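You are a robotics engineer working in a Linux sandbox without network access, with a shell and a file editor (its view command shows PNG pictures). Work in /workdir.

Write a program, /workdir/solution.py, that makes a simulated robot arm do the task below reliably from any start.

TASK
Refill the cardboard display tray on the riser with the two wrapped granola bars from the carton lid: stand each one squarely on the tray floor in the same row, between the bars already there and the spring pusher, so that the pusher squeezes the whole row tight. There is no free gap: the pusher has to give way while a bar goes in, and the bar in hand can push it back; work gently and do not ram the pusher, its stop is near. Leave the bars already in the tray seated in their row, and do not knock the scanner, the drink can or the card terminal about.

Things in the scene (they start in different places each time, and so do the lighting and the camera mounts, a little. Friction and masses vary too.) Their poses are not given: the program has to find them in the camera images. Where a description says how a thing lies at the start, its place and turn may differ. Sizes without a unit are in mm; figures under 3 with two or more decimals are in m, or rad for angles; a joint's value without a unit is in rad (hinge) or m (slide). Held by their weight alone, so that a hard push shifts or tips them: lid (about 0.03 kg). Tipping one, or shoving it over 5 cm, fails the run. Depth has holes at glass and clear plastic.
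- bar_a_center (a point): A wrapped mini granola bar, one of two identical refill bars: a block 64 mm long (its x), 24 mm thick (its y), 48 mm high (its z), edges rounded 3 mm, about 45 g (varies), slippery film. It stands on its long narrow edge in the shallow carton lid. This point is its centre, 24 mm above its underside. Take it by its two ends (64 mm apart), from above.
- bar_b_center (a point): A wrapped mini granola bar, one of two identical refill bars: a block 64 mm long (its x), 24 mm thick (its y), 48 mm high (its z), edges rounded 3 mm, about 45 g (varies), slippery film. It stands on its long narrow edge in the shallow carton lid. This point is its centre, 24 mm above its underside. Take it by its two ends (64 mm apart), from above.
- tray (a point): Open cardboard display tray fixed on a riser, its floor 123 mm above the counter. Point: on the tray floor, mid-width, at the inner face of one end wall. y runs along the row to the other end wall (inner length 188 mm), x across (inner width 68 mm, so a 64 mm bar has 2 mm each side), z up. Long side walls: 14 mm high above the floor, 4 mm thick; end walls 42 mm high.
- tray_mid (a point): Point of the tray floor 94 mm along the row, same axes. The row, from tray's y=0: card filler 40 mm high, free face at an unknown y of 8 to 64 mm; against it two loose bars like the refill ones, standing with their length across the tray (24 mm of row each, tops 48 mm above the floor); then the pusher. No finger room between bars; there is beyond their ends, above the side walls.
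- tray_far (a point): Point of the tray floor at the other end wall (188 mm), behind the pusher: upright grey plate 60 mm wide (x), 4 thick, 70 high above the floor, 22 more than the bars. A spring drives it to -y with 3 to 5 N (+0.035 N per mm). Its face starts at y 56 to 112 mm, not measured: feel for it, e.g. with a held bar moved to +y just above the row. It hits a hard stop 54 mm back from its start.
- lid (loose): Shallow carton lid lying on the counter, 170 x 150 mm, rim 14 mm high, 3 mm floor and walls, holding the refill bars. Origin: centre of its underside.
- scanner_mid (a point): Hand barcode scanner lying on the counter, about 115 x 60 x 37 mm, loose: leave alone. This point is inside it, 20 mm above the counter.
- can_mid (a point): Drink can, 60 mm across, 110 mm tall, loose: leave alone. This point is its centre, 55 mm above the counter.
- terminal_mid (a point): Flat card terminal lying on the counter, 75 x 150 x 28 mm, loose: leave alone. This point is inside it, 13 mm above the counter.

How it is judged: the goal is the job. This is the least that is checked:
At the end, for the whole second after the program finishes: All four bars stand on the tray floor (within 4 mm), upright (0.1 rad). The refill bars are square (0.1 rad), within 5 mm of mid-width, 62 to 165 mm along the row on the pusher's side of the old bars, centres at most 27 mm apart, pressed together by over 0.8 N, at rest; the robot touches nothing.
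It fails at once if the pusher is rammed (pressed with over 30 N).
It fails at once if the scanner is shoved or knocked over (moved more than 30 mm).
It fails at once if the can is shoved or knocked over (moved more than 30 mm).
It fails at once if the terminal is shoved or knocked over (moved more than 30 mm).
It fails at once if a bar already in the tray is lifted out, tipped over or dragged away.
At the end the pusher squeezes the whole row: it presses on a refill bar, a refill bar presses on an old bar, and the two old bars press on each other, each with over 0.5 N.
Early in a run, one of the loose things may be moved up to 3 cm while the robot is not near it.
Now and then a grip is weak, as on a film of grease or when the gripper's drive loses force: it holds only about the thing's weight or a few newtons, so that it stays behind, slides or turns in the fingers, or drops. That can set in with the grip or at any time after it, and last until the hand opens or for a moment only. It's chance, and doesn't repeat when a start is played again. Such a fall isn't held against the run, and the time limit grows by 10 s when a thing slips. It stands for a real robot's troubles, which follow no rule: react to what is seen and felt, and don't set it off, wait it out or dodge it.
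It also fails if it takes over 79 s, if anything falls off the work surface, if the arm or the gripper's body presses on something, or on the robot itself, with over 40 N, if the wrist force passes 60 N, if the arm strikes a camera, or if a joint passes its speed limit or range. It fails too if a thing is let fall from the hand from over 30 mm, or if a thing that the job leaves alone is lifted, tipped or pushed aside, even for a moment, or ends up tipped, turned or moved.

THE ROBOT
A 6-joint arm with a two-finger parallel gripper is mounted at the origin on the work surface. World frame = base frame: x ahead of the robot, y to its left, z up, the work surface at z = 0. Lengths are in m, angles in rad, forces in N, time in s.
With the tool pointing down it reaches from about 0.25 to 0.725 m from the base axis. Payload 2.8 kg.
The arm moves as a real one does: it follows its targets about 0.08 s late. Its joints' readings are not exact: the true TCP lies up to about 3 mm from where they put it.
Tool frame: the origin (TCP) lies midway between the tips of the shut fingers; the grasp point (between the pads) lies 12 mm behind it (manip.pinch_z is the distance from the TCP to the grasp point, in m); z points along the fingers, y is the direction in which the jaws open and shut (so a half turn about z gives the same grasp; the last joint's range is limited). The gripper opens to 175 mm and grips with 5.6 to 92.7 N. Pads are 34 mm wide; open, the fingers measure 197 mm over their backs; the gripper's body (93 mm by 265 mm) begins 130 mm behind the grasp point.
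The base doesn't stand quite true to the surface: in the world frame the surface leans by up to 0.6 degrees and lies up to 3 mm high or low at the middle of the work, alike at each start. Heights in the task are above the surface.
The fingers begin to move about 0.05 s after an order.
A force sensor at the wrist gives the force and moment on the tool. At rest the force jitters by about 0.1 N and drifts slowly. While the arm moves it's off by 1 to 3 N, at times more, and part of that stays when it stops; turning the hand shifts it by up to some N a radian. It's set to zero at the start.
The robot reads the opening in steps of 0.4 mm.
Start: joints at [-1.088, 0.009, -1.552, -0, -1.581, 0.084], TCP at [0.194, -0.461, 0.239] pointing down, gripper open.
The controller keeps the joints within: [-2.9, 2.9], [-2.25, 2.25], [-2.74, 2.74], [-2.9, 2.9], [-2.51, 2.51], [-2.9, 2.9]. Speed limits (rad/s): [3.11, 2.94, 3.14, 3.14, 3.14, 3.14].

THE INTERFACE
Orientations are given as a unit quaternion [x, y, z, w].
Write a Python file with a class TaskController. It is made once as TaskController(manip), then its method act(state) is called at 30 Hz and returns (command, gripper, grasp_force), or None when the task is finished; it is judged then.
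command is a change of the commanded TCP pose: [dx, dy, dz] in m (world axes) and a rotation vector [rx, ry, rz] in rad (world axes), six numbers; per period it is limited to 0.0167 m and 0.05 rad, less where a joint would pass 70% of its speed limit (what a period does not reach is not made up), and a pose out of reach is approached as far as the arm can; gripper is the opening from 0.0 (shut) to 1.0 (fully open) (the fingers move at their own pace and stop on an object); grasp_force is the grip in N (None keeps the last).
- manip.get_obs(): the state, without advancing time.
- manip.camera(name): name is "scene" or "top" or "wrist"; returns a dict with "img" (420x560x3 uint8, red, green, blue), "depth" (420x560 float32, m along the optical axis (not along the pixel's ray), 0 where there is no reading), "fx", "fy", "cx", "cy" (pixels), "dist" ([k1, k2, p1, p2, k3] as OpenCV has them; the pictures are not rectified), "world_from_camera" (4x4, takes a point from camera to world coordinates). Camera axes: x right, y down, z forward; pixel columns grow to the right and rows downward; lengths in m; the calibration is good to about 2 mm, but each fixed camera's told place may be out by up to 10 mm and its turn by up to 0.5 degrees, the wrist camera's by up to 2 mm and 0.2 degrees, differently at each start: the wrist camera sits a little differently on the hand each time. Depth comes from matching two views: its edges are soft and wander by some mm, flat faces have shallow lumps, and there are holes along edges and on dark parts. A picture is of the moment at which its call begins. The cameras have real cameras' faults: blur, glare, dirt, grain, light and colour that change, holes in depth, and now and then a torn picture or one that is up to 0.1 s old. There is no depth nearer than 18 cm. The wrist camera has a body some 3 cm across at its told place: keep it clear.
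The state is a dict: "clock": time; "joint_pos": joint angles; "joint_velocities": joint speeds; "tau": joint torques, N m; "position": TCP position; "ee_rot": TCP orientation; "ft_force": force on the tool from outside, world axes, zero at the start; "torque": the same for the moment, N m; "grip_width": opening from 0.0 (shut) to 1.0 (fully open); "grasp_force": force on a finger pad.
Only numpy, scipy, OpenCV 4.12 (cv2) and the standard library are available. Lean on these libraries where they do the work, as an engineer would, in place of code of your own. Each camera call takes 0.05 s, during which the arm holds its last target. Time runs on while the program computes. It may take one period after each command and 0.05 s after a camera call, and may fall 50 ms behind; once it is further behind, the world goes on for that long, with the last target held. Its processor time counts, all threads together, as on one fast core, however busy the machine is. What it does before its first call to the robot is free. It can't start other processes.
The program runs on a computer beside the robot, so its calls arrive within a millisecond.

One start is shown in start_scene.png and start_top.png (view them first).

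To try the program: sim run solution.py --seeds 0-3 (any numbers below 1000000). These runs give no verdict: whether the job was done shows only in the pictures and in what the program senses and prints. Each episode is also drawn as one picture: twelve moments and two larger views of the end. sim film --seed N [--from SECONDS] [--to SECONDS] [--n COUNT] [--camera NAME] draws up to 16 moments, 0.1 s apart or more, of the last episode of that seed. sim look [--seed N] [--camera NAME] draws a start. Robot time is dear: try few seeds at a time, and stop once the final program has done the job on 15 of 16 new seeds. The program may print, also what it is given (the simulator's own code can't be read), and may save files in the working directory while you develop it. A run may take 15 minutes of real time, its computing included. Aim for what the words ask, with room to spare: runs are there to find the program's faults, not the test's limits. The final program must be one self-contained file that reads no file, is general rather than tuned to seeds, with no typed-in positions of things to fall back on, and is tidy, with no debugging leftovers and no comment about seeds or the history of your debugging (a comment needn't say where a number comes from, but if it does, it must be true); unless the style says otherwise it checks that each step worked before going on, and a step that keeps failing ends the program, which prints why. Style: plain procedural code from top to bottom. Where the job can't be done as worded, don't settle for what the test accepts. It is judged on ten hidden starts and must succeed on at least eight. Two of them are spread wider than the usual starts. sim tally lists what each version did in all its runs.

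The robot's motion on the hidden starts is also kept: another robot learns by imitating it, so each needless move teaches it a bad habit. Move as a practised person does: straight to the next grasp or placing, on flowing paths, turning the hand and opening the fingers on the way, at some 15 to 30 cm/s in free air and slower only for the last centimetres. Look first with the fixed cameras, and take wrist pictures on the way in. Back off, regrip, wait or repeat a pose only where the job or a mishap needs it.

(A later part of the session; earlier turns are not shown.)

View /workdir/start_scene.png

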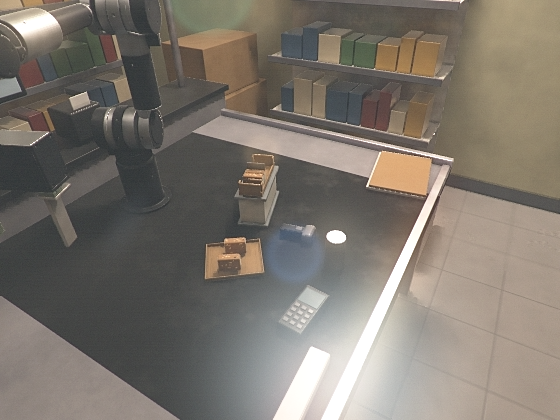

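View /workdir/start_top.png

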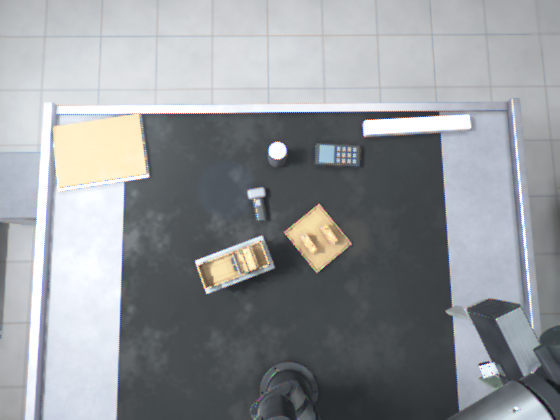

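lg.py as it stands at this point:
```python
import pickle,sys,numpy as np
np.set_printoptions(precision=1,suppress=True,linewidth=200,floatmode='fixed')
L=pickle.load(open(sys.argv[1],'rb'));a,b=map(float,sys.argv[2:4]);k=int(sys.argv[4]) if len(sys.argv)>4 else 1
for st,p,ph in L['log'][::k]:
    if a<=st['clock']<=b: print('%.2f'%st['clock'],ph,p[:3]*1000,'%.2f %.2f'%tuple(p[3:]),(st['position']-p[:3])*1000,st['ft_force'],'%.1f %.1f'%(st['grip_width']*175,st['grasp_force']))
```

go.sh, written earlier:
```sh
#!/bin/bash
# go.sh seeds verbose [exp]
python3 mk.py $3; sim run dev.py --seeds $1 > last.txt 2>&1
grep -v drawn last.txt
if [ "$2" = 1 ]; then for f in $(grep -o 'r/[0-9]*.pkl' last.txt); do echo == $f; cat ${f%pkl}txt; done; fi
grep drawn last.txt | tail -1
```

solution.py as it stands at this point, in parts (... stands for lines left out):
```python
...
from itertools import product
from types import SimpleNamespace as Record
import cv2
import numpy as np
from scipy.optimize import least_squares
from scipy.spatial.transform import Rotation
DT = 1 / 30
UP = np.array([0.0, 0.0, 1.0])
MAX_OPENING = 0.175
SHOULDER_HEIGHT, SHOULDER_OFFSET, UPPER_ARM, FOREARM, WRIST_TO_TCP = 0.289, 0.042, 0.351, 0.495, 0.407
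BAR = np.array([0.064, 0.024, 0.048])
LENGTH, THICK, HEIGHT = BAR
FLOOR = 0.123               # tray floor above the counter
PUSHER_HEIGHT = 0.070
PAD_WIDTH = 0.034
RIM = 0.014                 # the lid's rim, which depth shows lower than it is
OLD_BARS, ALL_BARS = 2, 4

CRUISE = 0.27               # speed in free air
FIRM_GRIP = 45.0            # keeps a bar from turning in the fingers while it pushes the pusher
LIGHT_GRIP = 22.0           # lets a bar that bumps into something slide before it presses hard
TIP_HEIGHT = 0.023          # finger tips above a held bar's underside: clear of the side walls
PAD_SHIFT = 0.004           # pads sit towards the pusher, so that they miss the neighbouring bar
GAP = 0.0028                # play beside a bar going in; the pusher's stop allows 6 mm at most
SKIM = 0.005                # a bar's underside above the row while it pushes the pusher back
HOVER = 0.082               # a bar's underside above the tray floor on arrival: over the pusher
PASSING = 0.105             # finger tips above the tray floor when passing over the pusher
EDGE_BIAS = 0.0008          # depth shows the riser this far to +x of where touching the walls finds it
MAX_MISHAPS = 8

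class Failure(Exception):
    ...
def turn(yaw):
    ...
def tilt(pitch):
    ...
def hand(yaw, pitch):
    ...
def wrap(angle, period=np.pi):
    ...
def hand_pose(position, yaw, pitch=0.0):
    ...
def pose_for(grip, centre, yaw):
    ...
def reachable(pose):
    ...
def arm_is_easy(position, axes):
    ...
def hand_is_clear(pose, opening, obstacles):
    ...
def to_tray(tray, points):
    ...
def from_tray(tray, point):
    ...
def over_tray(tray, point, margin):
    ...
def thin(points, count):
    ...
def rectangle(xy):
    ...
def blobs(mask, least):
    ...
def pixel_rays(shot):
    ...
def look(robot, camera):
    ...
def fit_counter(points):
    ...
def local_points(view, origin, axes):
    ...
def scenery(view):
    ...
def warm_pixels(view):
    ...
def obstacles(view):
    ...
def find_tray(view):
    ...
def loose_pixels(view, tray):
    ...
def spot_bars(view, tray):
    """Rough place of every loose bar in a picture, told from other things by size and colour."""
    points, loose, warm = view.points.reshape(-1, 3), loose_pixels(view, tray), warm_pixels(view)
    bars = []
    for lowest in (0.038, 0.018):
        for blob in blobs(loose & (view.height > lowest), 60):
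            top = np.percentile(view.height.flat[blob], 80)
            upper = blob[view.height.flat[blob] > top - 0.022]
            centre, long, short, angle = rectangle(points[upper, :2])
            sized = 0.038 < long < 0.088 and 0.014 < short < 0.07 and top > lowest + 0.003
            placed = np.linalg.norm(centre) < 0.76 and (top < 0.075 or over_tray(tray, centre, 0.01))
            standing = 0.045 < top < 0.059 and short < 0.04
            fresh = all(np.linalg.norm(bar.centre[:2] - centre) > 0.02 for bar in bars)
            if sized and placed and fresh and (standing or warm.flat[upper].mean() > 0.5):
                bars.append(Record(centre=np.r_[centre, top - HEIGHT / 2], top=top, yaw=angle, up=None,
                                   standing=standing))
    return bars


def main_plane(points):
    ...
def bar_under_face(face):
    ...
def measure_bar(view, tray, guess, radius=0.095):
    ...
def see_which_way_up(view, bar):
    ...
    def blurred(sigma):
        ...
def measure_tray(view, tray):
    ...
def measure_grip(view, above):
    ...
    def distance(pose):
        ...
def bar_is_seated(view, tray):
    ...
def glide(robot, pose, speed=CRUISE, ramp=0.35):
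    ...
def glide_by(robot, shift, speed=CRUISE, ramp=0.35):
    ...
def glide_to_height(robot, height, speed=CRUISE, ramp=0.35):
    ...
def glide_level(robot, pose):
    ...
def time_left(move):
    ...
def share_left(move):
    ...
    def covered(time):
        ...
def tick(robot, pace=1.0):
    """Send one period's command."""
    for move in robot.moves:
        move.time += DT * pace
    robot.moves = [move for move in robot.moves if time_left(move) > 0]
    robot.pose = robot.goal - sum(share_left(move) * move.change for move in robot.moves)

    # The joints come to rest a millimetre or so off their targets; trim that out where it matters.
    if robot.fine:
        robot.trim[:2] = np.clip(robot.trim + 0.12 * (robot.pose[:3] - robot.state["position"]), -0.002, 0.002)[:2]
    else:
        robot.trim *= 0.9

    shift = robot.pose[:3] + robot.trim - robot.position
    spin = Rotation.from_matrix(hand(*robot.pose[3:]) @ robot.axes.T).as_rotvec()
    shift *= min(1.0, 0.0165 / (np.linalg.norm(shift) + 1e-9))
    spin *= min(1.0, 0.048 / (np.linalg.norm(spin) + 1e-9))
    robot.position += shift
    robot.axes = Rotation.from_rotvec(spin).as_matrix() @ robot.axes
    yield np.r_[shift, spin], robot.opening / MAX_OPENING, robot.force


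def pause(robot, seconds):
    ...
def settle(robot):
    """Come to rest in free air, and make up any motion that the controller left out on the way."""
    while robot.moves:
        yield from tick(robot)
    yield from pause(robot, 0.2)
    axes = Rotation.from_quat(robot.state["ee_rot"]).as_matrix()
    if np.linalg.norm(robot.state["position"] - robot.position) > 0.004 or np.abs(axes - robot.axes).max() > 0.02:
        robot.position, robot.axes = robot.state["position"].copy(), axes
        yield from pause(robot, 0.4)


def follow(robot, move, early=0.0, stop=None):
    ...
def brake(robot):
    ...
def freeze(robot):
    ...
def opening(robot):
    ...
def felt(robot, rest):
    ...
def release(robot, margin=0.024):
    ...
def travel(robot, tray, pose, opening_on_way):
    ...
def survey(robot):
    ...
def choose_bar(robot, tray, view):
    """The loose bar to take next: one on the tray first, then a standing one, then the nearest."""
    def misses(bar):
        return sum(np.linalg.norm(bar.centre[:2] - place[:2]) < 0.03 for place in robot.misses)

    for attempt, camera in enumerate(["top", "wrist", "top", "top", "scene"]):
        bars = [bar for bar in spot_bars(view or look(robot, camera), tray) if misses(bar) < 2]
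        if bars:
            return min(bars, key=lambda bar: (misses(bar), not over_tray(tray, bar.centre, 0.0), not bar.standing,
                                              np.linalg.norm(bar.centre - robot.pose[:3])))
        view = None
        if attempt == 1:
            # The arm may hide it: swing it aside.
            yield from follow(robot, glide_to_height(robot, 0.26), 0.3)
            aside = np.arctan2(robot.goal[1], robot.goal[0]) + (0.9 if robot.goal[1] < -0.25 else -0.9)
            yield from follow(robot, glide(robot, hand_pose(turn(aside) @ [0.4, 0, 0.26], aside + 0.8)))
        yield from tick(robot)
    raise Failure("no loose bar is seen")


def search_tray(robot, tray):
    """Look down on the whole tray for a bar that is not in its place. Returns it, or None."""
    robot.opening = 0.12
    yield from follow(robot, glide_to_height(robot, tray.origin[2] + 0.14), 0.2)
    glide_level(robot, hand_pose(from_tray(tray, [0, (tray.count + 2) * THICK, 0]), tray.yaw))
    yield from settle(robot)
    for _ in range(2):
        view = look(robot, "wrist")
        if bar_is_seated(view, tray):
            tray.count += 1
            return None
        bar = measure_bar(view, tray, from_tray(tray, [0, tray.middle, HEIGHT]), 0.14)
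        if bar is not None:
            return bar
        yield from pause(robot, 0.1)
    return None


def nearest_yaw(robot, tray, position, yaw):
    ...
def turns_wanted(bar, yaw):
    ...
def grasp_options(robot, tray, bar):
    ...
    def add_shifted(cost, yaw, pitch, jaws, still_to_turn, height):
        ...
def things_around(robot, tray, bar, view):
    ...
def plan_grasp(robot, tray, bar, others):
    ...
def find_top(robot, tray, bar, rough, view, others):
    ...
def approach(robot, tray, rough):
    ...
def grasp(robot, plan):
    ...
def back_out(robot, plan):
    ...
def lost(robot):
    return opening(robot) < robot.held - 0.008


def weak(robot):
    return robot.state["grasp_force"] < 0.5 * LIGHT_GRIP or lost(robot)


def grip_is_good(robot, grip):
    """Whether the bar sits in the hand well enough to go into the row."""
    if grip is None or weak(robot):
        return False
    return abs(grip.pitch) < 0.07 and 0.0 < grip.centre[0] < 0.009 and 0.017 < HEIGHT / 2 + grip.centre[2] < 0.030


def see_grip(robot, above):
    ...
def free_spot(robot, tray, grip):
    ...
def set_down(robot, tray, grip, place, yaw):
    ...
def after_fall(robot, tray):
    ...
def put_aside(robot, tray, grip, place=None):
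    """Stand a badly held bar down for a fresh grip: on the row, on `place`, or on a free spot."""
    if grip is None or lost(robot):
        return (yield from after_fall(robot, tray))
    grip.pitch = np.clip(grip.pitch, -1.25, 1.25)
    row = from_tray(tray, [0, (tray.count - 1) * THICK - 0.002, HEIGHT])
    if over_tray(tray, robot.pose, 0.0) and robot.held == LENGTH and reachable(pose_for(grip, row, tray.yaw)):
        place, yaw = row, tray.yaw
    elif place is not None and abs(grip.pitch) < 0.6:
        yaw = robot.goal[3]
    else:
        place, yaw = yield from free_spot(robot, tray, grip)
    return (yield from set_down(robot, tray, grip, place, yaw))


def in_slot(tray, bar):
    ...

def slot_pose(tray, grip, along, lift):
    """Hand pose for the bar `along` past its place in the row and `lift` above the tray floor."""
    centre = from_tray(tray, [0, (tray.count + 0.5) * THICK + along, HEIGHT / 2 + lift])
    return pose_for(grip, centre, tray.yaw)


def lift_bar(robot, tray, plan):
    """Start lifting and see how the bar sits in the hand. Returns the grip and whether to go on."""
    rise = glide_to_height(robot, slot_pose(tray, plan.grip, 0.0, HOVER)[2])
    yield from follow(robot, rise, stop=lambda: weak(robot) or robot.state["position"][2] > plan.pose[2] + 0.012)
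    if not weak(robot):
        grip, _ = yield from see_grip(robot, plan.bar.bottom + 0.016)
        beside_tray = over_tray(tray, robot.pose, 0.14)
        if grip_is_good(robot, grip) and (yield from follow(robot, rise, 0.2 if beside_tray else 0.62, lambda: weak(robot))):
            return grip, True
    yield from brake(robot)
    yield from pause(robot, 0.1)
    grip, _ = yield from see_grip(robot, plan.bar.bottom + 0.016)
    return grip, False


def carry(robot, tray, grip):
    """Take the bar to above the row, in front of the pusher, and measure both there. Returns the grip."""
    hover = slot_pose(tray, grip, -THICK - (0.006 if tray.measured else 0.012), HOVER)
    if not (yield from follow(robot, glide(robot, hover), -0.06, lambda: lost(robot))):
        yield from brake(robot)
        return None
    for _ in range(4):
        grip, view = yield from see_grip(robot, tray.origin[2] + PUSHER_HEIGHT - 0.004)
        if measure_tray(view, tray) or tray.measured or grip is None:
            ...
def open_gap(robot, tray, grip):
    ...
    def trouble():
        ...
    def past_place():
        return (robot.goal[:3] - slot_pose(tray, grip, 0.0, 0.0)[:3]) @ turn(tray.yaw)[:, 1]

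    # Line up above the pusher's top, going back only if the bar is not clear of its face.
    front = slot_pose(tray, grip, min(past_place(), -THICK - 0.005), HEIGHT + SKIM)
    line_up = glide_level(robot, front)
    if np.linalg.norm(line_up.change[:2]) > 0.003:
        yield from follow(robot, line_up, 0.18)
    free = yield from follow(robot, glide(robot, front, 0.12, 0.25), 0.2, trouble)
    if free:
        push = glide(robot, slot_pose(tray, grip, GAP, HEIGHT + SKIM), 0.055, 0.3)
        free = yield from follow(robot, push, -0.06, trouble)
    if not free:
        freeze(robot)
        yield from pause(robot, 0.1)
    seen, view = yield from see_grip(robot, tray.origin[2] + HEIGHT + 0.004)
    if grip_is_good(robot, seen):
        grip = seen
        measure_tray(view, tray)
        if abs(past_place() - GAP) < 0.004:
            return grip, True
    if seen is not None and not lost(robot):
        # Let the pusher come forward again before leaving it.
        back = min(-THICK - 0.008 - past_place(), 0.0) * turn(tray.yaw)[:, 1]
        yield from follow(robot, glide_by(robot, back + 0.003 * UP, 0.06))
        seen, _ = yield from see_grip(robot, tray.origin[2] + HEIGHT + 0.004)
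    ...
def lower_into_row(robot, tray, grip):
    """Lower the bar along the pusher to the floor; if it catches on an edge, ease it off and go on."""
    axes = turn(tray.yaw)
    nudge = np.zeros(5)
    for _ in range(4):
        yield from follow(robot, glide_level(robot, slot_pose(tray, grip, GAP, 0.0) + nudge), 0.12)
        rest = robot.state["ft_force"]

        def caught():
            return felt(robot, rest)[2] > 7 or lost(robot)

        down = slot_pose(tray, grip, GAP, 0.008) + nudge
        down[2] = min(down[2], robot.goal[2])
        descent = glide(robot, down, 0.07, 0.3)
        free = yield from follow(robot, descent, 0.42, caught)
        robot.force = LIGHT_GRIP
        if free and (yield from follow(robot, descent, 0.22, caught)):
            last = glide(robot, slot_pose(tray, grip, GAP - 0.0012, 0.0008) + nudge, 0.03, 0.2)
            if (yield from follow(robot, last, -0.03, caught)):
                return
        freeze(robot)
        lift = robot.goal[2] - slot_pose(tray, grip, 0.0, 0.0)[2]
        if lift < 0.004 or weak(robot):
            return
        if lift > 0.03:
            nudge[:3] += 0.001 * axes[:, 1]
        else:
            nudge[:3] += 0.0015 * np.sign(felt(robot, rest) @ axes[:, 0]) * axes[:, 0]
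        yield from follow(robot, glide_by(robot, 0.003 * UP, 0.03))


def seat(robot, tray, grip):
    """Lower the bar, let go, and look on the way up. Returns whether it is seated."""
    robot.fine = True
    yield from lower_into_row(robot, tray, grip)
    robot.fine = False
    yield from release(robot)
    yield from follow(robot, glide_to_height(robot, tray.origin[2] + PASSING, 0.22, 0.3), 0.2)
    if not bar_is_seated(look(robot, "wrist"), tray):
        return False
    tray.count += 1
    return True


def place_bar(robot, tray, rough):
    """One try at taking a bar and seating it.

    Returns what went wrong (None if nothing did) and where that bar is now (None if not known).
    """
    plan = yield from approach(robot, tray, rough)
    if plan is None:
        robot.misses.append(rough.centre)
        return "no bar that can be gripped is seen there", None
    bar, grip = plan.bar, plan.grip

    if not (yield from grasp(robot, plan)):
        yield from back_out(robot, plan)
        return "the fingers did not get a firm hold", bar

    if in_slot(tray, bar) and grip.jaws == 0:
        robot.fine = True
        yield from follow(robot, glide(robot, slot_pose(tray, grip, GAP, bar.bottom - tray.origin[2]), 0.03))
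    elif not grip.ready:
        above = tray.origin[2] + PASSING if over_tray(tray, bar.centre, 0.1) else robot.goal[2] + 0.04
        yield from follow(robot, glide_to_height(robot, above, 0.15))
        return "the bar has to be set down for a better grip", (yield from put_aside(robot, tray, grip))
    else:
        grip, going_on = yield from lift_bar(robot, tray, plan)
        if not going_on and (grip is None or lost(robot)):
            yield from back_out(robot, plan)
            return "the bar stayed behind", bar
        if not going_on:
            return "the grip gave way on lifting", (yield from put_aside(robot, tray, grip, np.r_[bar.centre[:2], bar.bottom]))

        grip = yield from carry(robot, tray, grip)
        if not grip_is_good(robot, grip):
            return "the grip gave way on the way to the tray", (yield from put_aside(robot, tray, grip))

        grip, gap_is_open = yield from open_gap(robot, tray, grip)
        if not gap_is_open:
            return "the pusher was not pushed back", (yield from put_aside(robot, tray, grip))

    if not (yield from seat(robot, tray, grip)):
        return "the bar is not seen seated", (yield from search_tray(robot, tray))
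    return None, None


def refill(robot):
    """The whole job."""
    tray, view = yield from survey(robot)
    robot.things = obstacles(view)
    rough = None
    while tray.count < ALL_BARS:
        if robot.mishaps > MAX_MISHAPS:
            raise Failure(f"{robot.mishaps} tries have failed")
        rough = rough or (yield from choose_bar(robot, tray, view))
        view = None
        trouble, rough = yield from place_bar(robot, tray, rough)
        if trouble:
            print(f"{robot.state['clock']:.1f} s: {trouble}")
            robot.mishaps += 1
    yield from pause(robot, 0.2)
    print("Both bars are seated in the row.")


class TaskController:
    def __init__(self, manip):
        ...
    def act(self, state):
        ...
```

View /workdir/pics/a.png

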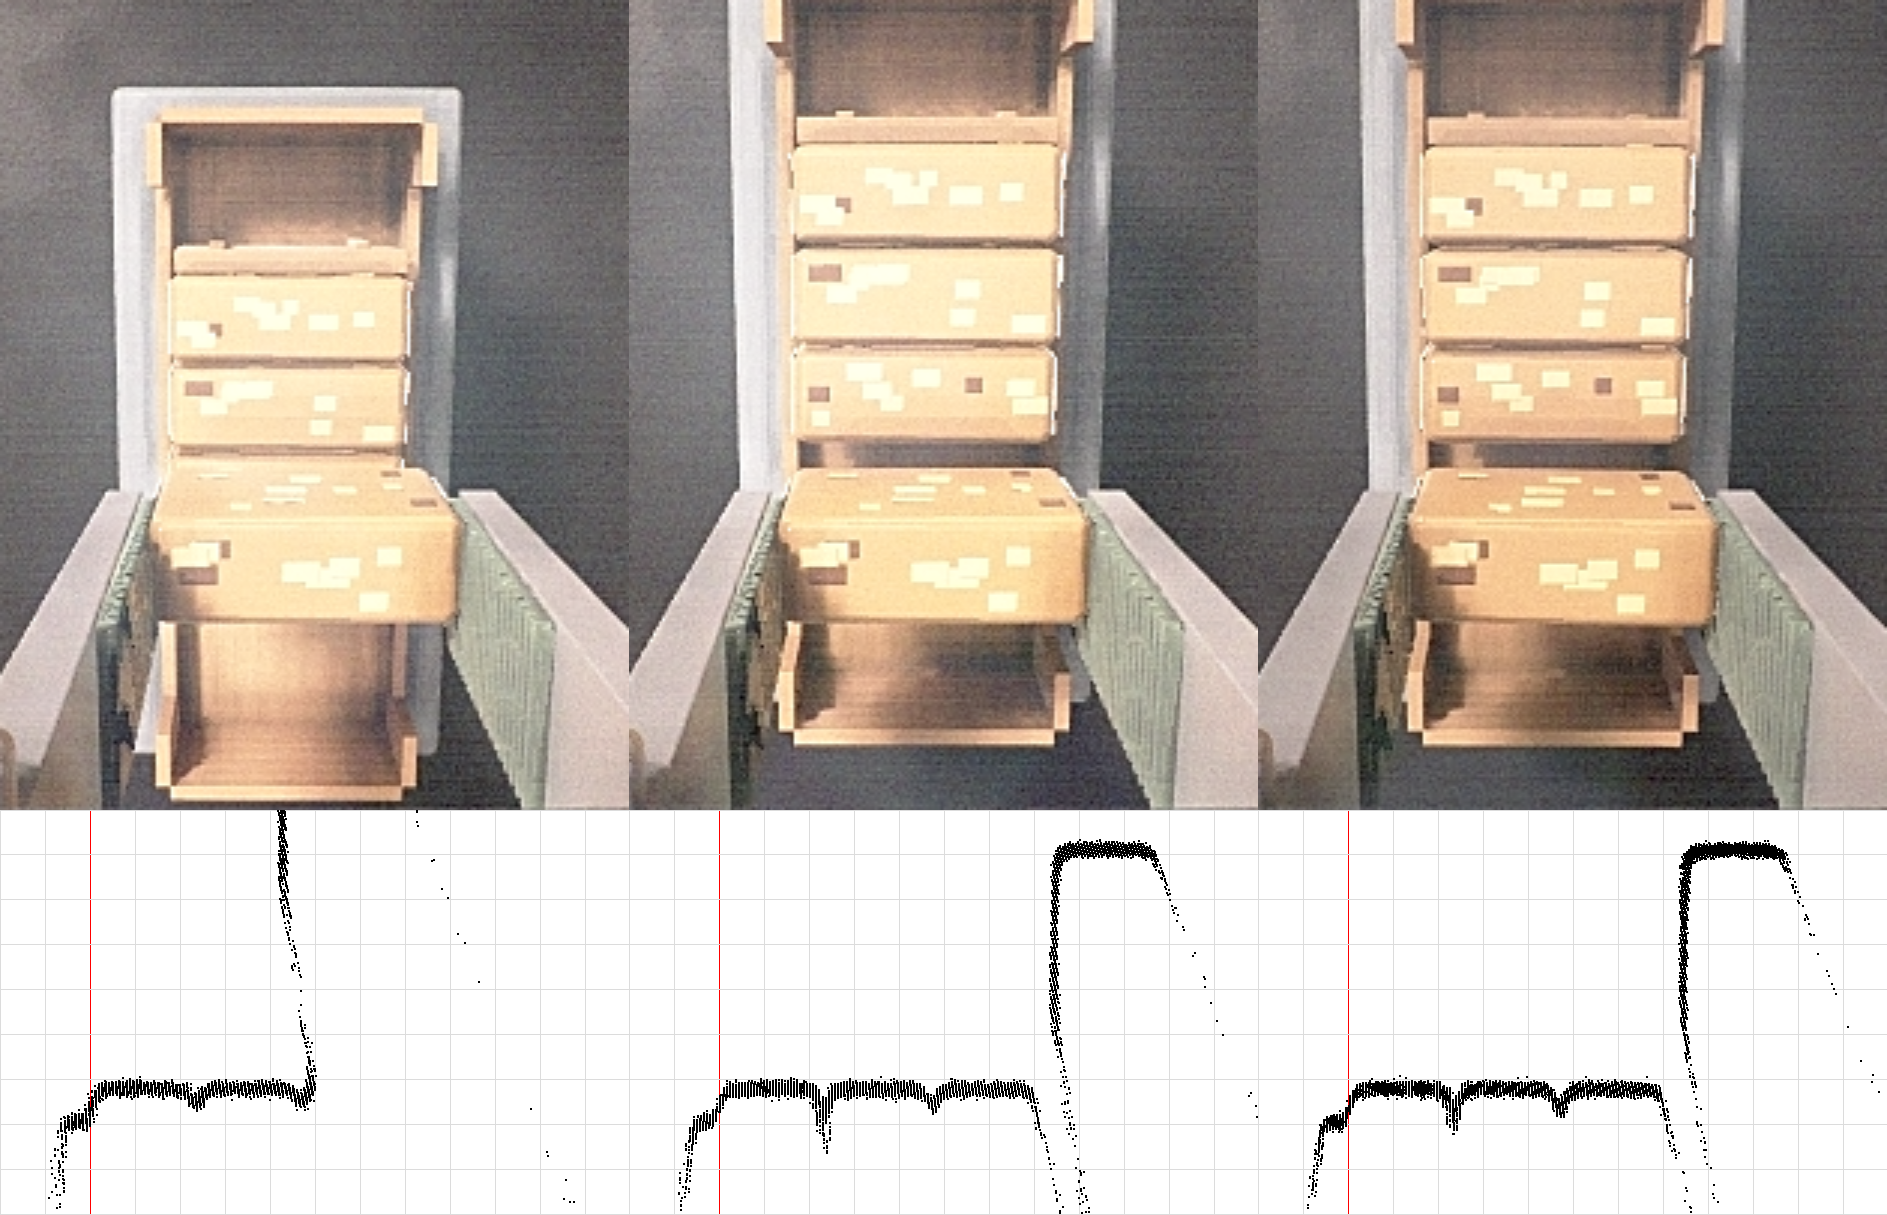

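```bash
cd /workdir; python3 - <<'E'
import pickle,numpy as np
L=pickle.load(open('r/14150325.pkl','rb'))
for st,p,ph in L['log']:
    if 28.4<st['clock']<28.56 or 29.3<st['clock']<29.45: print(round(st['clock'],2),st['ft_force'].round(1),st['torque'].round(2),round(st['grip_width']*175,1))
E
cat > e_probe.py <<'E'
_low=lower_into_row
def lower_into_row(robot,tray,grip):
  if tray.count==2:
    yield from follow(robot,glide(robot,slot_pose(tray,grip,GAP,HEIGHT+SKIM),.03),-.4)
    res=[]
    for lift in(.040,.004):
        robot.fine=True
        yield from follow(robot,glide(robot,slot_pose(tray,grip,GAP,lift),.03),-.2);_P('probe')
        robot.fine=False
        home=slot_pose(tray,grip,GAP,lift);zero=slot_pose(tray,grip,0,0);A=turn(tray.yaw)
        out=[]
        for d in [A[:,0],-A[:,0]]:
            rest=robot.state['ft_force'];_P('probe')
            yield from follow(robot,glide_by(robot,d*.008,.005,.1),stop=lambda:-felt(robot,rest)@d>4)
            out.append(round(float((robot.state['position']-zero[:3])@A[:,0]*1000),1));freeze(robot)
            yield from follow(robot,glide(robot,home,.03),-.2)
        res.append((out,round(sum(out)/2,2)))
    v=look(robot,'wrist')
    print('pusher, walls',res,'side',grip.centre[1].round(4),'lean',(v.counter[:2]@A[:2,:2]).round(4),tray.origin,round(tray.yaw,2))
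    raise Failure('probe done')
  yield from _low(robot,tray,grip)
E
./go.sh 12-17 0 e_probe.py | grep -E "pusher,|peaks| s:"; ./go.sh 1-2 0 e_probe.py | grep -E "pusher,|peaks| s:"
```

```text
28.42 [ 0.2 -5.   0.7] [-1.36 -0.3   0.08] 63.9
28.45 [ 1.1 -4.8  0.8] [-1.37 -0.3   0.08] 63.9
28.48 [-3.4 -0.9 33.7] [-0.16  1.08  0.04] 63.9
28.52 [-3.8  4.  28.8] [0.48 1.15 0.01] 63.9
28.55 [-0.2 -1.9 13.6] [-0.81  0.03  0.02] 63.9
29.32 [ 1.9 -5.2  1.5] [-1.36 -0.32  0.06] 63.9
29.35 [-5.3  4.9 30.3] [0.5  1.23 0.02] 63.9
29.38 [-3.8  5.2 25. ] [0.73 1.04 0.01] 63.9
29.42 [-0.5 -2.2  4.7] [-0.84  0.11  0.03] 63.9
  peaks (forces smoothed over 0.04 s; joint_speed as a share of its limit): {'wrist_N': 7.67, 'joint_speed': 0.32}
    pusher, walls [([1.7, -2.7], -0.5), ([1.5, -2.6], -0.55)] side -0.0011 lean [-0.0003 -0.0041] [0.5587 0.1907 0.1188] -0.23
  peaks (forces smoothed over 0.04 s; joint_speed as a share of its limit): {'wrist_N': 8.38, 'joint_speed': 0.28}
    5.3 s: the grip gave way on lifting
    pusher, walls [([2.6, -1.8], 0.4), ([2.3, -1.7], 0.3)] side 0.0001 lean [-0.0039 -0.0059] [0.5872 0.2591 0.118 ] -0.17
  peaks (forces smoothed over 0.04 s; joint_speed as a share of its limit): {'wrist_N': 7.92, 'joint_speed': 0.29}
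    pusher, walls [([2.2, -2.3], -0.05), ([1.7, -2.2], -0.25)] side -0.0004 lean [-0.0023 -0.0033] [0.526  0.1821 0.1185] 0.25
  peaks (forces smoothed over 0.04 s; joint_speed as a share of its limit): {'wrist_N': 7.63, 'joint_speed': 0.25}
    pusher, walls [([2.2, -2.4], -0.1), ([1.9, -2.1], -0.1)] side -0.0028 lean [-0.0003 -0.0018] [0.5143 0.2689 0.1201] -0.32
  peaks (forces smoothed over 0.04 s; joint_speed as a share of its limit): {'wrist_N': 7.9, 'joint_speed': 0.23}
    pusher, walls [([2.5, -2.0], 0.25), ([2.3, -1.7], 0.3)] side -0.0016 lean [-0.0038 -0.0036] [0.4174 0.226  0.1195] -0.11
  peaks (forces smoothed over 0.04 s; joint_speed as a share of its limit): {'wrist_N': 7.9, 'joint_speed': 0.28}
    pusher, walls [([2.7, -1.9], 0.4), ([2.4, -1.7], 0.35)] side -0.0014 lean [-0.0036 -0.0046] [0.5155 0.0397 0.1206] -0.09
  peaks (forces smoothed over 0.04 s; joint_speed as a share of its limit): {'wrist_N': 7.9, 'joint_speed': 0.21}
    pusher, walls [([2.1, -2.3], -0.1), ([1.7, -2.3], -0.3)] side -0.0025 lean [-0.0031 -0.0012] [0.5624 0.1838 0.1182] 0.31
  peaks (forces smoothed over 0.04 s; joint_speed as a share of its limit): {'wrist_N': 7.88, 'joint_speed': 0.34}
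    pusher, walls [([2.7, -1.8], 0.45), ([2.5, -1.6], 0.45)] side -0.0008 lean [-0.0032 -0.0046] [0.4691 0.1572 0.118 ] -0.29
```

```bash
cd /workdir; P() { python3 lg.py "$@" | cut -d' ' -f1,3- | cut -c1-110; echo; }; P r/14150325.pkl 14.2 14.5 1; P r/14150325.pkl 28 28.5 1;  P r/14150325.pkl 29.6 31.5 3; python3 - <<'E'
import pickle,glob,numpy as np
for f in sorted(glob.glob('r/*.pkl')):
    try:L=pickle.load(open(f,'rb'))
    except: continue
    g=np.array([s['grasp_force'] for s,_,_ in L['log']]);w=np.array([s['grip_width']*175 for s,_,_ in L['log']])
    ev=[(round(L['log'][i][0]['clock'],1),L['log'][i][2],g[i:i+8].round().astype(int).tolist()) for i in range(3,len(g)-8) if g[i-1]>=15 and g[i]<15 and g[i]>.3 and w[i]<64.5 and not 7.8<g[i]<8.1 and not 5.5<g[i]<5.7]
    if ev: print(f,ev)
E
```

```text
14.20 [509.3 246.8 160.2] 0.25 0.00 [ 0.8  1.4 10.0] [ 1.2 -3.8  0.4] 64.3 22.8
14.23 [509.3 246.8 157.9] 0.25 0.00 [ 0.7  1.0 10.1] [ 1.5 -2.7  0.5] 64.3 22.2
14.27 [509.3 246.8 155.7] 0.25 0.00 [0.5 0.6 9.9] [ 1.5 -2.9  1.2] 64.3 21.9
14.30 [509.3 246.8 153.7] 0.25 0.00 [0.4 0.2 9.4] [ 1.7 -3.8 -0.1] 64.3 21.8
14.33 [509.3 246.8 152.1] 0.25 0.00 [ 0.3 -0.1  8.5] [ 1.4 -3.7 -0.1] 64.3 21.8
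14.37 [509.3 246.8 150.8] 0.25 0.00 [ 0.2 -0.3  7.4] [ 0.8 -0.4 -0.8] 63.9 20.2
14.40 [509.3 246.7 149.6] 0.25 0.00 [ 0.2 -0.3  6.3] [0.2 0.2 0.8] 63.9 21.8
14.43 [509.4 246.6 148.5] 0.25 0.00 [ 0.1 -0.2  5.5] [0.1 0.5 1.2] 63.9 22.0
14.47 [509.4 246.5 147.5] 0.25 0.00 [ 0.1 -0.1  4.8] [-0.8  0.1  1.1] 63.9 22.0
14.50 [509.4 246.3 146.5] 0.25 0.00 [-0.0  0.0  4.5] [-0.8  0.8  1.3] 63.9 22.0

28.00 [503.1 270.0 194.6] 0.25 0.00 [ 0.5 -0.4 -0.0] [ 0.5 -4.9 -1.8] 63.9 45.0
28.08 [503.1 270.0 194.6] 0.25 0.00 [ 0.6 -0.3  0.1] [ 0.6 -6.5 -1.4] 63.9 45.0
28.12 [503.1 269.8 194.6] 0.25 0.00 [ 0.7 -0.1  0.2] [ 0.6 -4.9 -1.0] 63.9 45.0
28.15 [503.1 269.7 194.6] 0.25 0.00 [ 0.7 -0.0  0.2] [ 0.4 -4.6 -1.0] 63.9 45.0
28.18 [503.1 269.7 194.4] 0.25 0.00 [0.7 0.1 0.4] [ 0.5 -4.7 -1.0] 63.9 45.0
28.22 [503.1 269.7 194.0] 0.25 0.00 [0.7 0.1 0.8] [ 0.7 -4.7 -0.9] 63.9 45.0
28.25 [503.1 269.7 193.2] 0.25 0.00 [0.7 0.1 1.6] [ 0.6 -4.8 -0.9] 63.9 45.0
28.28 [503.1 269.7 192.1] 0.25 0.00 [0.7 0.1 2.8] [ 0.7 -4.8 -0.8] 63.9 45.0
28.32 [503.1 269.7 190.5] 0.25 0.00 [0.7 0.1 4.3] [ 0.7 -4.7  0.0] 63.9 45.0
28.35 [503.1 269.7 188.6] 0.25 0.00 [ 0.5 -0.0  5.9] [ 1.7 -3.9  1.8] 63.9 45.0
28.38 [503.1 269.7 186.4] 0.25 0.00 [ 0.0 -0.3  7.3] [ 0.8 -4.7  1.8] 63.9 45.0
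28.42 [503.1 269.7 184.1] 0.25 0.00 [-0.2 -0.5  8.2] [ 0.2 -5.0  0.7] 63.9 45.0
28.45 [503.1 269.7 181.8] 0.25 0.00 [-0.3 -0.5  8.6] [ 1.1 -4.8  0.8] 63.9 45.0
28.48 [502.7 269.2 188.4] 0.25 0.00 [ 0.0  0.0 -0.0] [-3.4 -0.9 33.7] 63.9 45.0

29.65 [504.2 271.0 189.0] 0.25 0.00 [-0.3 -0.0 -0.8] [ 1.4 -4.2 -1.0] 63.9 22.0
29.75 [504.2 271.0 189.0] 0.25 0.00 [-0.4 -0.1  0.1] [ 1.1 -4.5 -0.9] 63.9 22.0
29.85 [502.9 271.5 189.0] 0.25 0.00 [ 0.9 -0.5  0.5] [ 1.0 -4.4 -0.6] 63.9 22.0
29.95 [502.6 271.6 187.7] 0.25 0.00 [ 1.2 -0.5  1.9] [ 1.6 -4.7 -0.7] 63.9 22.0
30.05 [502.6 271.6 183.0] 0.25 0.00 [ 0.1 -0.5  5.5] [ 2.0 -4.1  1.5] 63.9 22.0
30.15 [501.7 271.0 184.2] 0.25 0.00 [ 0.0  0.0 -0.0] [-0.4 -3.9 12.8] 63.9 21.9
30.25 [501.7 271.0 184.9] 0.25 0.00 [-0.3  0.5 -1.4] [ 0.2 -5.0 -1.4] 63.9 22.0
30.35 [501.7 271.0 186.4] 0.25 0.00 [-0.2  0.5 -2.3] [ 1.9 -4.0 -1.4] 63.9 22.0
30.45 [501.7 271.0 187.1] 0.25 0.00 [-1.0 -0.1 -2.5] [ 1.1 -4.8 -1.1] 63.9 22.0
30.55 [501.8 271.1 187.2] 0.25 0.00 [-1.1 -0.1 -1.1] [ 1.1 -4.6 -1.1] 63.9 22.0
30.65 [502.3 272.3 187.1] 0.25 0.00 [-1.1 -1.0  0.1] [ 1.0 -5.2 -1.1] 63.9 22.0
30.75 [502.4 272.6 185.8] 0.25 0.00 [ 0.2 -0.4  3.4] [ 1.1 -4.9 -0.6] 63.9 22.0
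30.85 [502.4 272.6 181.2] 0.25 0.00 [ 0.7 -0.0  8.0] [ 1.3 -5.0  0.8] 63.9 22.0
30.95 [502.4 272.6 174.3] 0.25 0.00 [ 1.0  0.4 12.1] [ 1.8 -4.5  2.5] 63.9 22.0
31.05 [503.4 273.2 182.6] 0.25 0.00 [ 0.0  0.5 -1.6] [-3.0  3.7 24.1] 63.9 22.0
31.15 [503.4 273.2 183.7] 0.25 0.00 [0.0 0.6 0.1] [ 0.2 -4.7 -0.1] 63.9 22.0
31.25 [503.4 273.2 185.1] 0.25 0.00 [0.3 0.8 0.4] [ 2.0 -4.1 -0.9] 63.9 22.0
31.35 [503.4 273.2 185.5] 0.25 0.00 [-0.2  0.5  0.5] [ 1.6 -4.6 -1.2] 63.9 22.0
31.45 [503.4 273.2 185.5] 0.25 0.00 [-0.4  0.3  0.8] [ 1.9 -4.6 -0.8] 63.9 22.0

r/21917027.pkl [(4.1, 'grasp', [10, 4, 3, 2, 2, 2, 2, 0])]
r/221275728.pkl [(44.1, 'lift_bar', [6, 2, 2, 2, 2, 2, 2, 2])]
r/221277440.pkl [(36.1, 'set_down', [9, 10, 11, 11, 11, 11, 11, 11]), (36.5, 'set_down', [13, 9, 8, 8, 9, 8, 5, 0]), (43.6, 'grasp', [13, 13, 12, 12, 12, 12, 12, 12])]
r/24168.pkl [(3.5, 'lift_bar', [8, 3, 2, 2, 2, 2, 2, 2]), (4.9, 'set_down', [2, 0, 0, 0, 0, 0, 0, 0])]
r/241905.pkl [(16.1, 'lower_into_row', [5, 2, 22, 22, 22, 22, 22, 22]), (29.0, 'grasp', [14, 6, 5, 45, 45, 45, 45, 45])]
r/3869873.pkl [(27.5, 'lift_bar', [14, 5, 2, 45, 45, 45, 45, 45])]
r/810018.pkl [(7.0, 'open_gap', [1, 0, 0, 0, 0, 0, 0, 0]), (40.1, 'lift_bar', [14, 6, 5, 5, 5, 5, 45, 45])]
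```

```bash
cd /workdir; python3 - <<'E'
s=open('solution.py').read()
def rep(a,b):
    global s
    assert s.count(a)==1,(s.count(a),a)
    s=s.replace(a,b)
rep("HOVER = ","LEAN = 0.03                 # the bar's lower edge leads, so the pusher's top edge cannot snag its side\nHOVER = ")
rep('''    return pose_for(grip, centre, tray.yaw)
''','''    return pose_for(Record(centre=grip.centre, pitch=grip.pitch + LEAN), centre, tray.yaw)
''')
rep("GAP = 0.0028 ","GAP = 0.0026 ")
rep("GAP - 0.0012, 0.0008","GAP - 0.0008, 0.0008")
rep('''    """Send one period's command."""
''','''    """Send one period's command."""
    if np.abs(robot.state["joint_velocities"]).max() > 1.5:
        pace *= 0.5     # near its speed limits the controller would leave motion out
''')
rep("robot.position) > 0.004 or","robot.position) > 0.002 or")
rep('''    robot.fine = True
    yield from lower_into_row''','''    robot.fine = True
    robot.trim[2] = np.clip(robot.pose[2] - robot.state["position"][2], -0.003, 0.003)
    yield from lower_into_row''')
rep('''        robot.fine = True
        yield from follow(robot, glide(robot, slot_pose(tray, grip, GAP, bar.bottom - tray.origin[2]), 0.03))''',
'''        yield from follow(robot, glide(robot, slot_pose(tray, grip, GAP, bar.bottom - tray.origin[2]), 0.03), -0.1)''')
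rep("felt(robot, rest)[2] > 7 or lost(robot)","felt(robot, rest)[2] > 7 or weak(robot)")
rep(s[s.index("        if lift > 0.03:\n"):s.index("def seat")],'''        if lift > 0.03:
            nudge += np.r_[0.0007 * axes[:, 1], 0, -0.01]
        else:
            nudge += np.r_[0.0012 * np.sign(felt(robot, rest) @ axes[:, 0]) * axes[:, 0], 0, 0]
        yield from follow(robot, glide_by(robot, 0.003 * UP, 0.03))


''')
rep("        free = yield from follow(robot, descent, 0.42, caught)\n        robot.force = LIGHT_GRIP\n        if free and (yield from follow(robot, descent, 0.22, caught)):",
"        free = yield from follow(robot, descent, 0.42, caught)\n        if free:\n            robot.force = LIGHT_GRIP\n        if free and (yield from follow(robot, descent, 0.22, caught)):")
# top-camera candidates: counter only
rep('''"""Rough place of every loose bar in a picture, told''','''"""Rough place of every loose bar on the counter, told''')
rep("np.linalg.norm(centre) < 0.76 and (top < 0.075 or over_tray(tray, centre, 0.01))","np.linalg.norm(centre) < 0.76 and top < 0.08")
rep('''one on the tray first, then a standing one, then the nearest."""''','''a standing one first, then the nearest."""''')
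rep('''(misses(bar), not over_tray(tray, bar.centre, 0.0), not bar.standing,
                                              np.linalg.norm(bar.centre - robot.pose[:3])))''','''(misses(bar), not bar.standing, np.linalg.norm(bar.centre - robot.pose[:3])))''')
rep('''    raise Failure("no loose bar is seen")
''','''    count = tray.count
    bar = yield from search_tray(robot, tray)
    if bar is None and tray.count == count:
        raise Failure("no loose bar is seen")
    return bar
''')
rep('''        view = None
        trouble, rough''','''        view = None
        if rough is None:
            continue
        trouble, rough''')
rep('''    glide_level(robot, hand_pose(from_tray(tray, [0, (tray.count + 2) * THICK, 0]), tray.yaw))
    yield from settle(robot)
    for _ in range(2):
        view = look(robot, "wrist")
''','''    glide_level(robot, hand_pose(from_tray(tray, [0, (tray.count + 2) * THICK, 0]), tray.yaw))
    yield from settle(robot)
    for _ in range(2):
        view = look(robot, "wrist")
        if not tray.measured:
            measure_tray(view, tray)
''')
# retreat only as far as the pusher is still held back
rep('''        back = min(-THICK - 0.008 - past_place(), 0.0) * turn(tray.yaw)[:, 1]
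        yield from follow(robot, glide_by(robot, back + 0.003 * UP, 0.06))
''','''        angle = robot.goal[4] + seen.pitch
        reach = to_tray(tray, held_centre(robot, seen))[1] + np.abs([np.cos(angle), np.sin(angle)]) @ BAR[1:] / 2
        back = min(tray.count * THICK - 0.002 - reach, 0.0) * turn(tray.yaw)[:, 1]
        yield from follow(robot, glide_by(robot, back, 0.06))
''')
rep('''def grip_is_good''','''def held_centre(robot, grip):
    return robot.goal[:3] + hand(*robot.goal[3:]) @ grip.centre


def grip_is_good''')
rep('''    row = from_tray(tray, [0, (tray.count - 1) * THICK - 0.002, HEIGHT])
''','''    inset = 0.014 if abs(grip.pitch) < 0.3 and grip.height > THICK - 0.001 else THICK + 0.002
    along = np.clip(to_tray(tray, held_centre(robot, grip))[1], inset, tray.count * THICK - inset)
    row = from_tray(tray, [0, along, HEIGHT])
''')
rep(s[s.index("def lift_bar"):s.index("def carry")],'''def lift_bar(robot, tray, plan):
    """Start lifting and see how the bar sits in the hand. Returns the grip and whether to go on."""
    height = slot_pose(tray, plan.grip, 0.0, HOVER)[2]
    early = 0.2 if over_tray(tray, robot.pose, 0.14) else 0.62
    rise = glide_to_height(robot, height)
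    yield from follow(robot, rise, stop=lambda: weak(robot) or robot.state["position"][2] > plan.pose[2] + 0.012)
    if not weak(robot):
        grip, _ = yield from see_grip(robot, plan.bar.bottom + 0.016)
        if grip_is_good(robot, grip) and (yield from follow(robot, rise, early, lambda: weak(robot))):
            return grip, True
    yield from brake(robot)
    grip, _ = yield from see_grip(robot, plan.bar.bottom + 0.016)
    if not grip_is_good(robot, grip):
        return grip, False
    yield from follow(robot, glide_to_height(robot, height), min(early, 0.4))
    return grip, True


''')
open('solution.py','w').write(s)
E
./go.sh 18-23 0; for f in $(grep -o 'r/[0-9]*.pkl' last.txt); do grep -E "measure_tray False|None  |< lower|< open" ${f%pkl}txt|cut -c1-120; done
```

```text
seed 18: ran (19.43 s)
  peaks (forces smoothed over 0.04 s; joint_speed as a share of its limit): {'wrist_N': 5.48, 'joint_speed': 0.38}
  printed:
    r/3557255.pkl
    Both bars are seated in the row.
seed 19: ran (20.37 s)
  peaks (forces smoothed over 0.04 s; joint_speed as a share of its limit): {'wrist_N': 5.63, 'joint_speed': 0.31}
  printed:
    r/1851969.pkl
    Both bars are seated in the row.
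seed 20: ran (21.8 s)
  peaks (forces smoothed over 0.04 s; joint_speed as a share of its limit): {'wrist_N': 5.45, 'joint_speed': 0.26}
  printed:
    r/9751049.pkl
    Both bars are seated in the row.
seed 21: ran (21.0 s)
  peaks (forces smoothed over 0.04 s; joint_speed as a share of its limit): {'wrist_N': 5.51, 'joint_speed': 0.26}
  printed:
    r/13673464.pkl
    Both bars are seated in the row.
seed 22: ran (20.13 s)
  peaks (forces smoothed over 0.04 s; joint_speed as a share of its limit): {'wrist_N': 5.45, 'joint_speed': 0.24}
  printed:
    r/16744390.pkl
    Both bars are seated in the row.
seed 23: ran (26.43 s)
  peaks (forces smoothed over 0.04 s; joint_speed as a share of its limit): {'wrist_N': 12.73, 'joint_speed': 0.3}
  printed:
    r/5441102.pkl
    16.1 s: the grip gave way on lifting
    Both bars are seated in the row.
6 run
seed 23 drawn, picture: /workdir/pics/film_48_23.png
6.97 < open_gap {centre=[ 0.0028 -0.0009 -0.0007] pitch=0.0} True F [ 0.1 -4.2 -0.6]
8.35 < lower_into_row None F [-0.5 -3.6  0.7]
15.87 < open_gap {centre=[ 0.0029 -0.0008 -0.0007] pitch=0.0} True F [-0.3 -4.8  0. ]
17.25 < lower_into_row None F [1.1 1.8 1.4]
7.47 < open_gap {centre=[ 0.003  -0.002  -0.0006] pitch=0.0} True F [-1.  -4.3 -1.2]
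8.85 < lower_into_row None F [-1.  -3.5 -0.4]
16.83 < open_gap {centre=[ 0.003  -0.0021 -0.0005] pitch=0.0} True F [-1.5 -4.9 -1.6]
18.22 < lower_into_row None F [-1.1 -4.6  0. ]
7.87 < open_gap {centre=[ 0.0046 -0.001  -0.0003] pitch=0.0} True F [ 1.1 -3.8 -0.9]
9.25 < lower_into_row None F [ 0.7 -3.6  0.2]
18.27 < open_gap {centre=[ 0.0045 -0.001  -0.0005] pitch=0.0} True F [ 0.6 -5.  -0.9]
19.65 < lower_into_row None F [ 0.5 -4.7  0.6]
7.83 < open_gap {centre=[ 0.0034 -0.0007 -0.0012] pitch=0.0} True F [ 0.3 -4.2 -0.1]
9.22 < lower_into_row None F [-0.7 -3.4  0.1]
17.43 < open_gap {centre=[ 0.0034 -0.0008 -0.001 ] pitch=0.0} True F [-0.2 -5.3 -0.9]
18.82 < lower_into_row None F [-1.4 -4.6  0.3]
7.50 < open_gap {centre=[ 0.0039 -0.0008 -0.0015] pitch=0.0} True F [ 0.7 -4.  -1. ]
8.88 < lower_into_row None F [-1.9  4.6  2. ]
16.57 < open_gap {centre=[ 0.0037 -0.0009 -0.0009] pitch=0.0} True F [-0.5 -4.8 -1. ]
17.95 < lower_into_row None F [-0.5 -5.   1.1]
7.67 < open_gap {centre=[ 0.0041 -0.0008 -0.001 ] pitch=0.0} True F [-1.3 -4.9 -1. ]
9.05 < lower_into_row None F [1.9 7.3 2.6]
22.87 < open_gap {centre=[ 0.003  -0.0006 -0.0011] pitch=0.0} True F [-1.4 -5.6 -1. ]
24.25 < lower_into_row None F [-1.3 -5.2  0.3]
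```

```bash
cd /workdir; P() { python3 lg.py "$@" | cut -d' ' -f1,3- | cut -c1-110; echo; }; P r/5441102.pkl 8.2 9.1 1; P r/16744390.pkl 8.2 8.9 2;P r/3557255.pkl 16.5 17.3 2;  P r/5441102.pkl 13 16.2 4
```

```text
8.22 [468.3 235.2 176.7] -0.27 -0.03 [1.2 0.7 9.3] [1.4 2.8 1.1] 63.9 45.0
8.25 [468.3 235.2 174.4] -0.27 -0.03 [1.2 0.7 9.0] [0.6 0.4 1.7] 63.9 45.0
8.28 [468.3 235.2 172.1] -0.27 -0.03 [1.1 0.7 8.8] [0.2 1.4 1.8] 63.9 45.0
8.32 [468.3 235.2 169.7] -0.27 -0.03 [1.0 0.6 8.7] [0.3 2.8 2.2] 63.9 45.0
8.35 [468.3 235.2 167.4] -0.27 -0.03 [0.9 0.6 8.7] [1.2 3.7 2.3] 63.9 45.0
8.38 [468.3 235.2 165.1] -0.27 -0.03 [0.9 0.6 8.7] [1.8 4.3 2.1] 63.9 22.0
8.42 [468.3 235.2 162.7] -0.27 -0.03 [0.8 0.5 8.7] [1.7 4.9 3.0] 63.9 22.0
8.45 [468.3 235.2 160.4] -0.27 -0.03 [0.6 0.4 8.7] [1.5 5.2 2.7] 63.9 22.0
8.48 [468.3 235.2 158.2] -0.27 -0.03 [0.5 0.3 8.6] [1.4 4.5 2.2] 63.9 22.0
8.52 [468.3 235.2 156.2] -0.27 -0.03 [0.3 0.2 8.2] [2.4 4.3 2.3] 63.9 22.0
8.55 [468.3 235.2 154.4] -0.27 -0.03 [0.2 0.1 7.6] [1.2 4.9 2.1] 63.9 22.0
8.58 [468.3 235.2 153.0] -0.27 -0.03 [0.1 0.1 6.8] [1.5 4.3 2.1] 63.9 22.0
8.62 [468.3 235.1 151.7] -0.27 -0.03 [-0.0  0.1  5.9] [1.7 4.5 1.7] 63.9 22.0
8.65 [468.3 235.1 150.6] -0.27 -0.03 [-0.1  0.1  5.2] [1.7 5.4 2.1] 63.9 22.0
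8.68 [468.2 235.0 149.5] -0.27 -0.03 [-0.1  0.1  4.7] [1.5 5.4 1.9] 63.9 22.0
8.72 [468.2 234.9 148.5] -0.27 -0.03 [-0.1  0.2  4.3] [1.8 4.6 2.1] 63.9 22.0
8.75 [468.2 234.8 147.5] -0.27 -0.03 [-0.0  0.3  4.2] [1.3 4.6 2.2] 63.9 22.0
8.78 [468.1 234.6 146.5] -0.27 -0.03 [-0.0  0.4  4.1] [1.5 4.4 1.7] 63.9 22.0
8.82 [468.1 234.6 145.6] -0.27 -0.03 [0.0 0.5 4.0] [0.9 4.8 2.0] 63.9 22.0
8.85 [468.1 234.5 144.9] -0.27 -0.03 [0.1 0.5 3.7] [0.6 6.1 1.5] 63.9 22.0
8.88 [468.1 234.4 144.5] -0.27 -0.03 [0.1 0.5 3.2] [1.4 5.5 2.0] 63.9 22.0
8.92 [468.1 234.4 144.3] -0.27 -0.03 [0.1 0.5 2.5] [2.0 5.7 2.6] 63.9 22.0
8.95 [468.1 234.4 144.3] -0.27 -0.03 [0.1 0.5 1.9] [2.3 6.2 2.3] 63.9 22.0
8.98 [468.1 234.4 144.3] -0.27 -0.03 [0.1 0.5 1.4] [2.2 6.6 2.3] 63.9 22.0
9.02 [468.1 234.4 144.3] -0.27 -0.03 [0.1 0.5 1.1] [2.1 7.2 2.3] 63.9 22.0
9.05 [468.1 234.4 144.3] -0.27 -0.03 [0.2 0.5 0.9] [1.9 7.3 2.6] 63.9 22.0
9.08 [468.1 234.4 144.3] -0.27 -0.03 [0.1 0.5 0.9] [1.9 7.2 2.7] 63.9 22.0

8.25 [552.4 221.1 158.9] 0.11 -0.03 [ 0.1 -0.0  8.2] [ 0.9 -3.4  1.5] 63.9 22.0
8.32 [552.4 221.1 154.3] 0.11 -0.03 [ 0.1 -0.0  7.7] [ 0.7 -3.8  1.1] 63.9 22.0
8.38 [552.4 221.1 150.7] 0.11 -0.03 [ 0.1 -0.0  6.6] [ 0.0 -4.2  0.2] 63.9 22.0
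8.45 [552.4 221.1 148.0] 0.11 -0.03 [0.2 0.1 4.9] [ 0.0 -2.1  0.6] 63.9 22.0
8.52 [552.4 220.9 145.8] 0.11 -0.03 [0.1 0.2 3.7] [-0.1 -2.1  0.5] 63.9 22.0
8.58 [552.5 220.7 143.8] 0.11 -0.03 [0.1 0.4 3.3] [-0.1 -2.4  0.7] 63.9 22.0
8.65 [552.5 220.5 141.9] 0.11 -0.03 [0.0 0.6 3.2] [ 0.3 -1.5  1.0] 63.9 22.0
8.72 [552.5 220.4 140.8] 0.11 -0.03 [0.0 0.7 2.5] [ 0.1 -1.9  1.0] 63.9 22.0
8.78 [552.5 220.3 140.6] 0.11 -0.03 [-0.1  0.7  1.1] [-0.7  0.4  0.8] 63.9 22.0
8.85 [552.5 220.3 140.6] 0.11 -0.03 [-0.0  0.7  0.3] [-1.4  4.2  1.7] 63.9 22.0

16.55 [589.4 188.9 167.2] -0.30 -0.03 [-0.3 -0.3 10.2] [-0.3 -5.3  0.9] 63.9 45.0
16.62 [589.4 188.9 162.5] -0.30 -0.03 [ 0.0 -0.2 10.6] [-1.0 -5.6  1.0] 63.9 22.0
16.68 [589.4 188.9 158.0] -0.30 -0.03 [ 0.1 -0.1 10.5] [-0.8 -4.5  0.9] 63.9 22.0
16.75 [589.4 188.9 154.3] -0.30 -0.03 [ 0.1 -0.0  9.4] [-1.0 -5.6 -0.3] 63.9 22.0
16.82 [589.4 188.8 151.6] -0.30 -0.03 [-0.0  0.1  7.8] [-0.7 -5.0 -0.6] 63.9 22.0
16.88 [589.4 188.7 149.4] -0.30 -0.03 [-0.0  0.3  6.5] [-0.4 -5.0  0.7] 63.9 22.0
16.95 [589.3 188.5 147.4] -0.30 -0.03 [0.5 0.7 5.8] [-1.0 -4.0  0.7] 63.9 22.0
17.02 [589.2 188.3 145.5] -0.30 -0.03 [0.4 0.9 5.3] [-0.8 -2.7  1.5] 63.9 22.0
17.08 [589.2 188.2 144.4] -0.30 -0.03 [0.4 1.0 4.2] [-0.1 -2.4  1.4] 63.9 22.0
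17.15 [589.2 188.1 144.2] -0.30 -0.03 [0.3 1.0 2.5] [0.4 0.2 1.1] 63.9 22.0
17.22 [589.2 188.1 144.2] -0.30 -0.03 [0.3 1.0 1.5] [0.8 1.3 1.5] 63.9 22.0
17.28 [589.2 188.1 144.2] -0.30 -0.03 [0.2 1.0 1.2] [1.1 2.2 1.7] 63.9 22.0

13.07 [ 623.6 -271.5   53.4] 0.27 0.00 [-0.2 -1.2 19.7] [-0.0  0.9 -0.9] 89.9 0.0
13.20 [ 623.6 -271.5   34.2] 0.27 0.00 [-0.3 -1.2 16.1] [-0.7 -0.1  0.2] 89.9 0.0
13.33 [ 623.6 -271.5   26.6] 0.27 0.00 [-0.9 -0.9  5.3] [-0.3  0.2 -0.1] 89.9 0.0
13.47 [ 623.6 -271.5   26.3] 0.27 0.00 [-0.7 -0.7 -0.0] [-0.5 -0.4 -1.0] 89.9 0.0
13.60 [ 623.6 -271.5   26.3] 0.27 0.00 [-0.3 -0.5  0.0] [-0.1 -0.3 -0.3] 70.4 0.0
13.73 [ 623.6 -271.5   26.8] 0.27 0.00 [-0.2 -0.4 -0.5] [-0.2 -0.3 -0.3] 63.9 45.0
13.87 [ 623.6 -271.5   38.6] 0.27 0.00 [ -0.2  -0.3 -12.2] [ 0.7 -1.2 -2.0] 63.9 14.4
14.00 [ 623.6 -271.5   56.1] 0.27 0.00 [ -1.7   0.2 -17.1] [ 0.3  0.0 -0.8] 63.9 7.4
14.18 [ 623.6 -271.5   58.6] 0.27 0.00 [ 2.1 -1.1  3.2] [0.2 0.2 1.9] 63.9 7.4
14.32 [ 623.4 -271.8   50.8] 0.27 0.00 [ 1.8 -0.7 10.9] [ 0.5 -0.0  0.6] 63.9 7.4
14.45 [ 623.0 -272.3   37.3] 0.27 0.00 [ 1.8 -0.1 15.4] [ 0.9 -0.2 -0.2] 63.9 7.4
14.58 [ 622.9 -272.5   31.6] 0.27 0.00 [-0.1  0.9  4.8] [-0.3  0.6 -2.0] 63.9 7.4
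14.72 [ 622.9 -272.5   31.5] 0.27 0.00 [-0.5  1.0 -0.5] [ 0.0 -0.1 -1.3] 63.9 7.4
14.85 [ 622.9 -272.5   31.5] 0.27 0.00 [-0.2  0.9 -0.5] [-0.0  0.0 -0.3] 63.9 7.4
14.98 [ 622.9 -272.5   31.4] 0.27 0.00 [-0.1  0.9 -0.3] [ 0.0 -0.2 -0.5] 63.9 8.0
15.12 [ 622.9 -272.5   30.4] 0.27 0.00 [-0.1  0.4  0.6] [ 0.1 -0.2 -0.4] 63.9 8.0
15.25 [ 622.9 -272.5   28.8] 0.27 0.00 [ 0.5 -0.3  2.2] [ 0.1  0.1 -0.7] 63.9 8.0
15.38 [ 622.9 -272.5   27.2] 0.27 0.00 [ 1.1 -0.7  3.4] [-0.3  0.1 -0.1] 63.9 8.0
15.52 [ 622.9 -272.5   25.6] 0.27 0.00 [ 0.9 -0.7  3.5] [-0.1  0.6  0.2] 63.9 8.0
15.65 [ 622.9 -272.5   24.0] 0.27 0.00 [ 0.4 -0.5  2.6] [-0.1  0.3 -0.6] 63.9 8.0
15.78 [ 623.3 -273.0   26.3] 0.27 0.00 [-0.1 -0.1 -0.4] [ 1.2 -0.5  1.2] 69.3 0.0
15.92 [ 623.3 -273.0   31.4] 0.27 0.00 [-0.2 -0.4 -5.8] [-0.2 -0.1 -0.5] 86.7 0.0
16.05 [ 623.3 -273.0   53.6] 0.27 0.00 [ -1.9   0.3 -22.6] [-0.5 -0.3 -3.5] 87.8 0.0
16.18 [ 623.3 -273.0   73.9] 0.27 0.00 [ -0.9  -0.1 -18.3] [ 0.7  0.7 -0.5] 88.1 0.0
```

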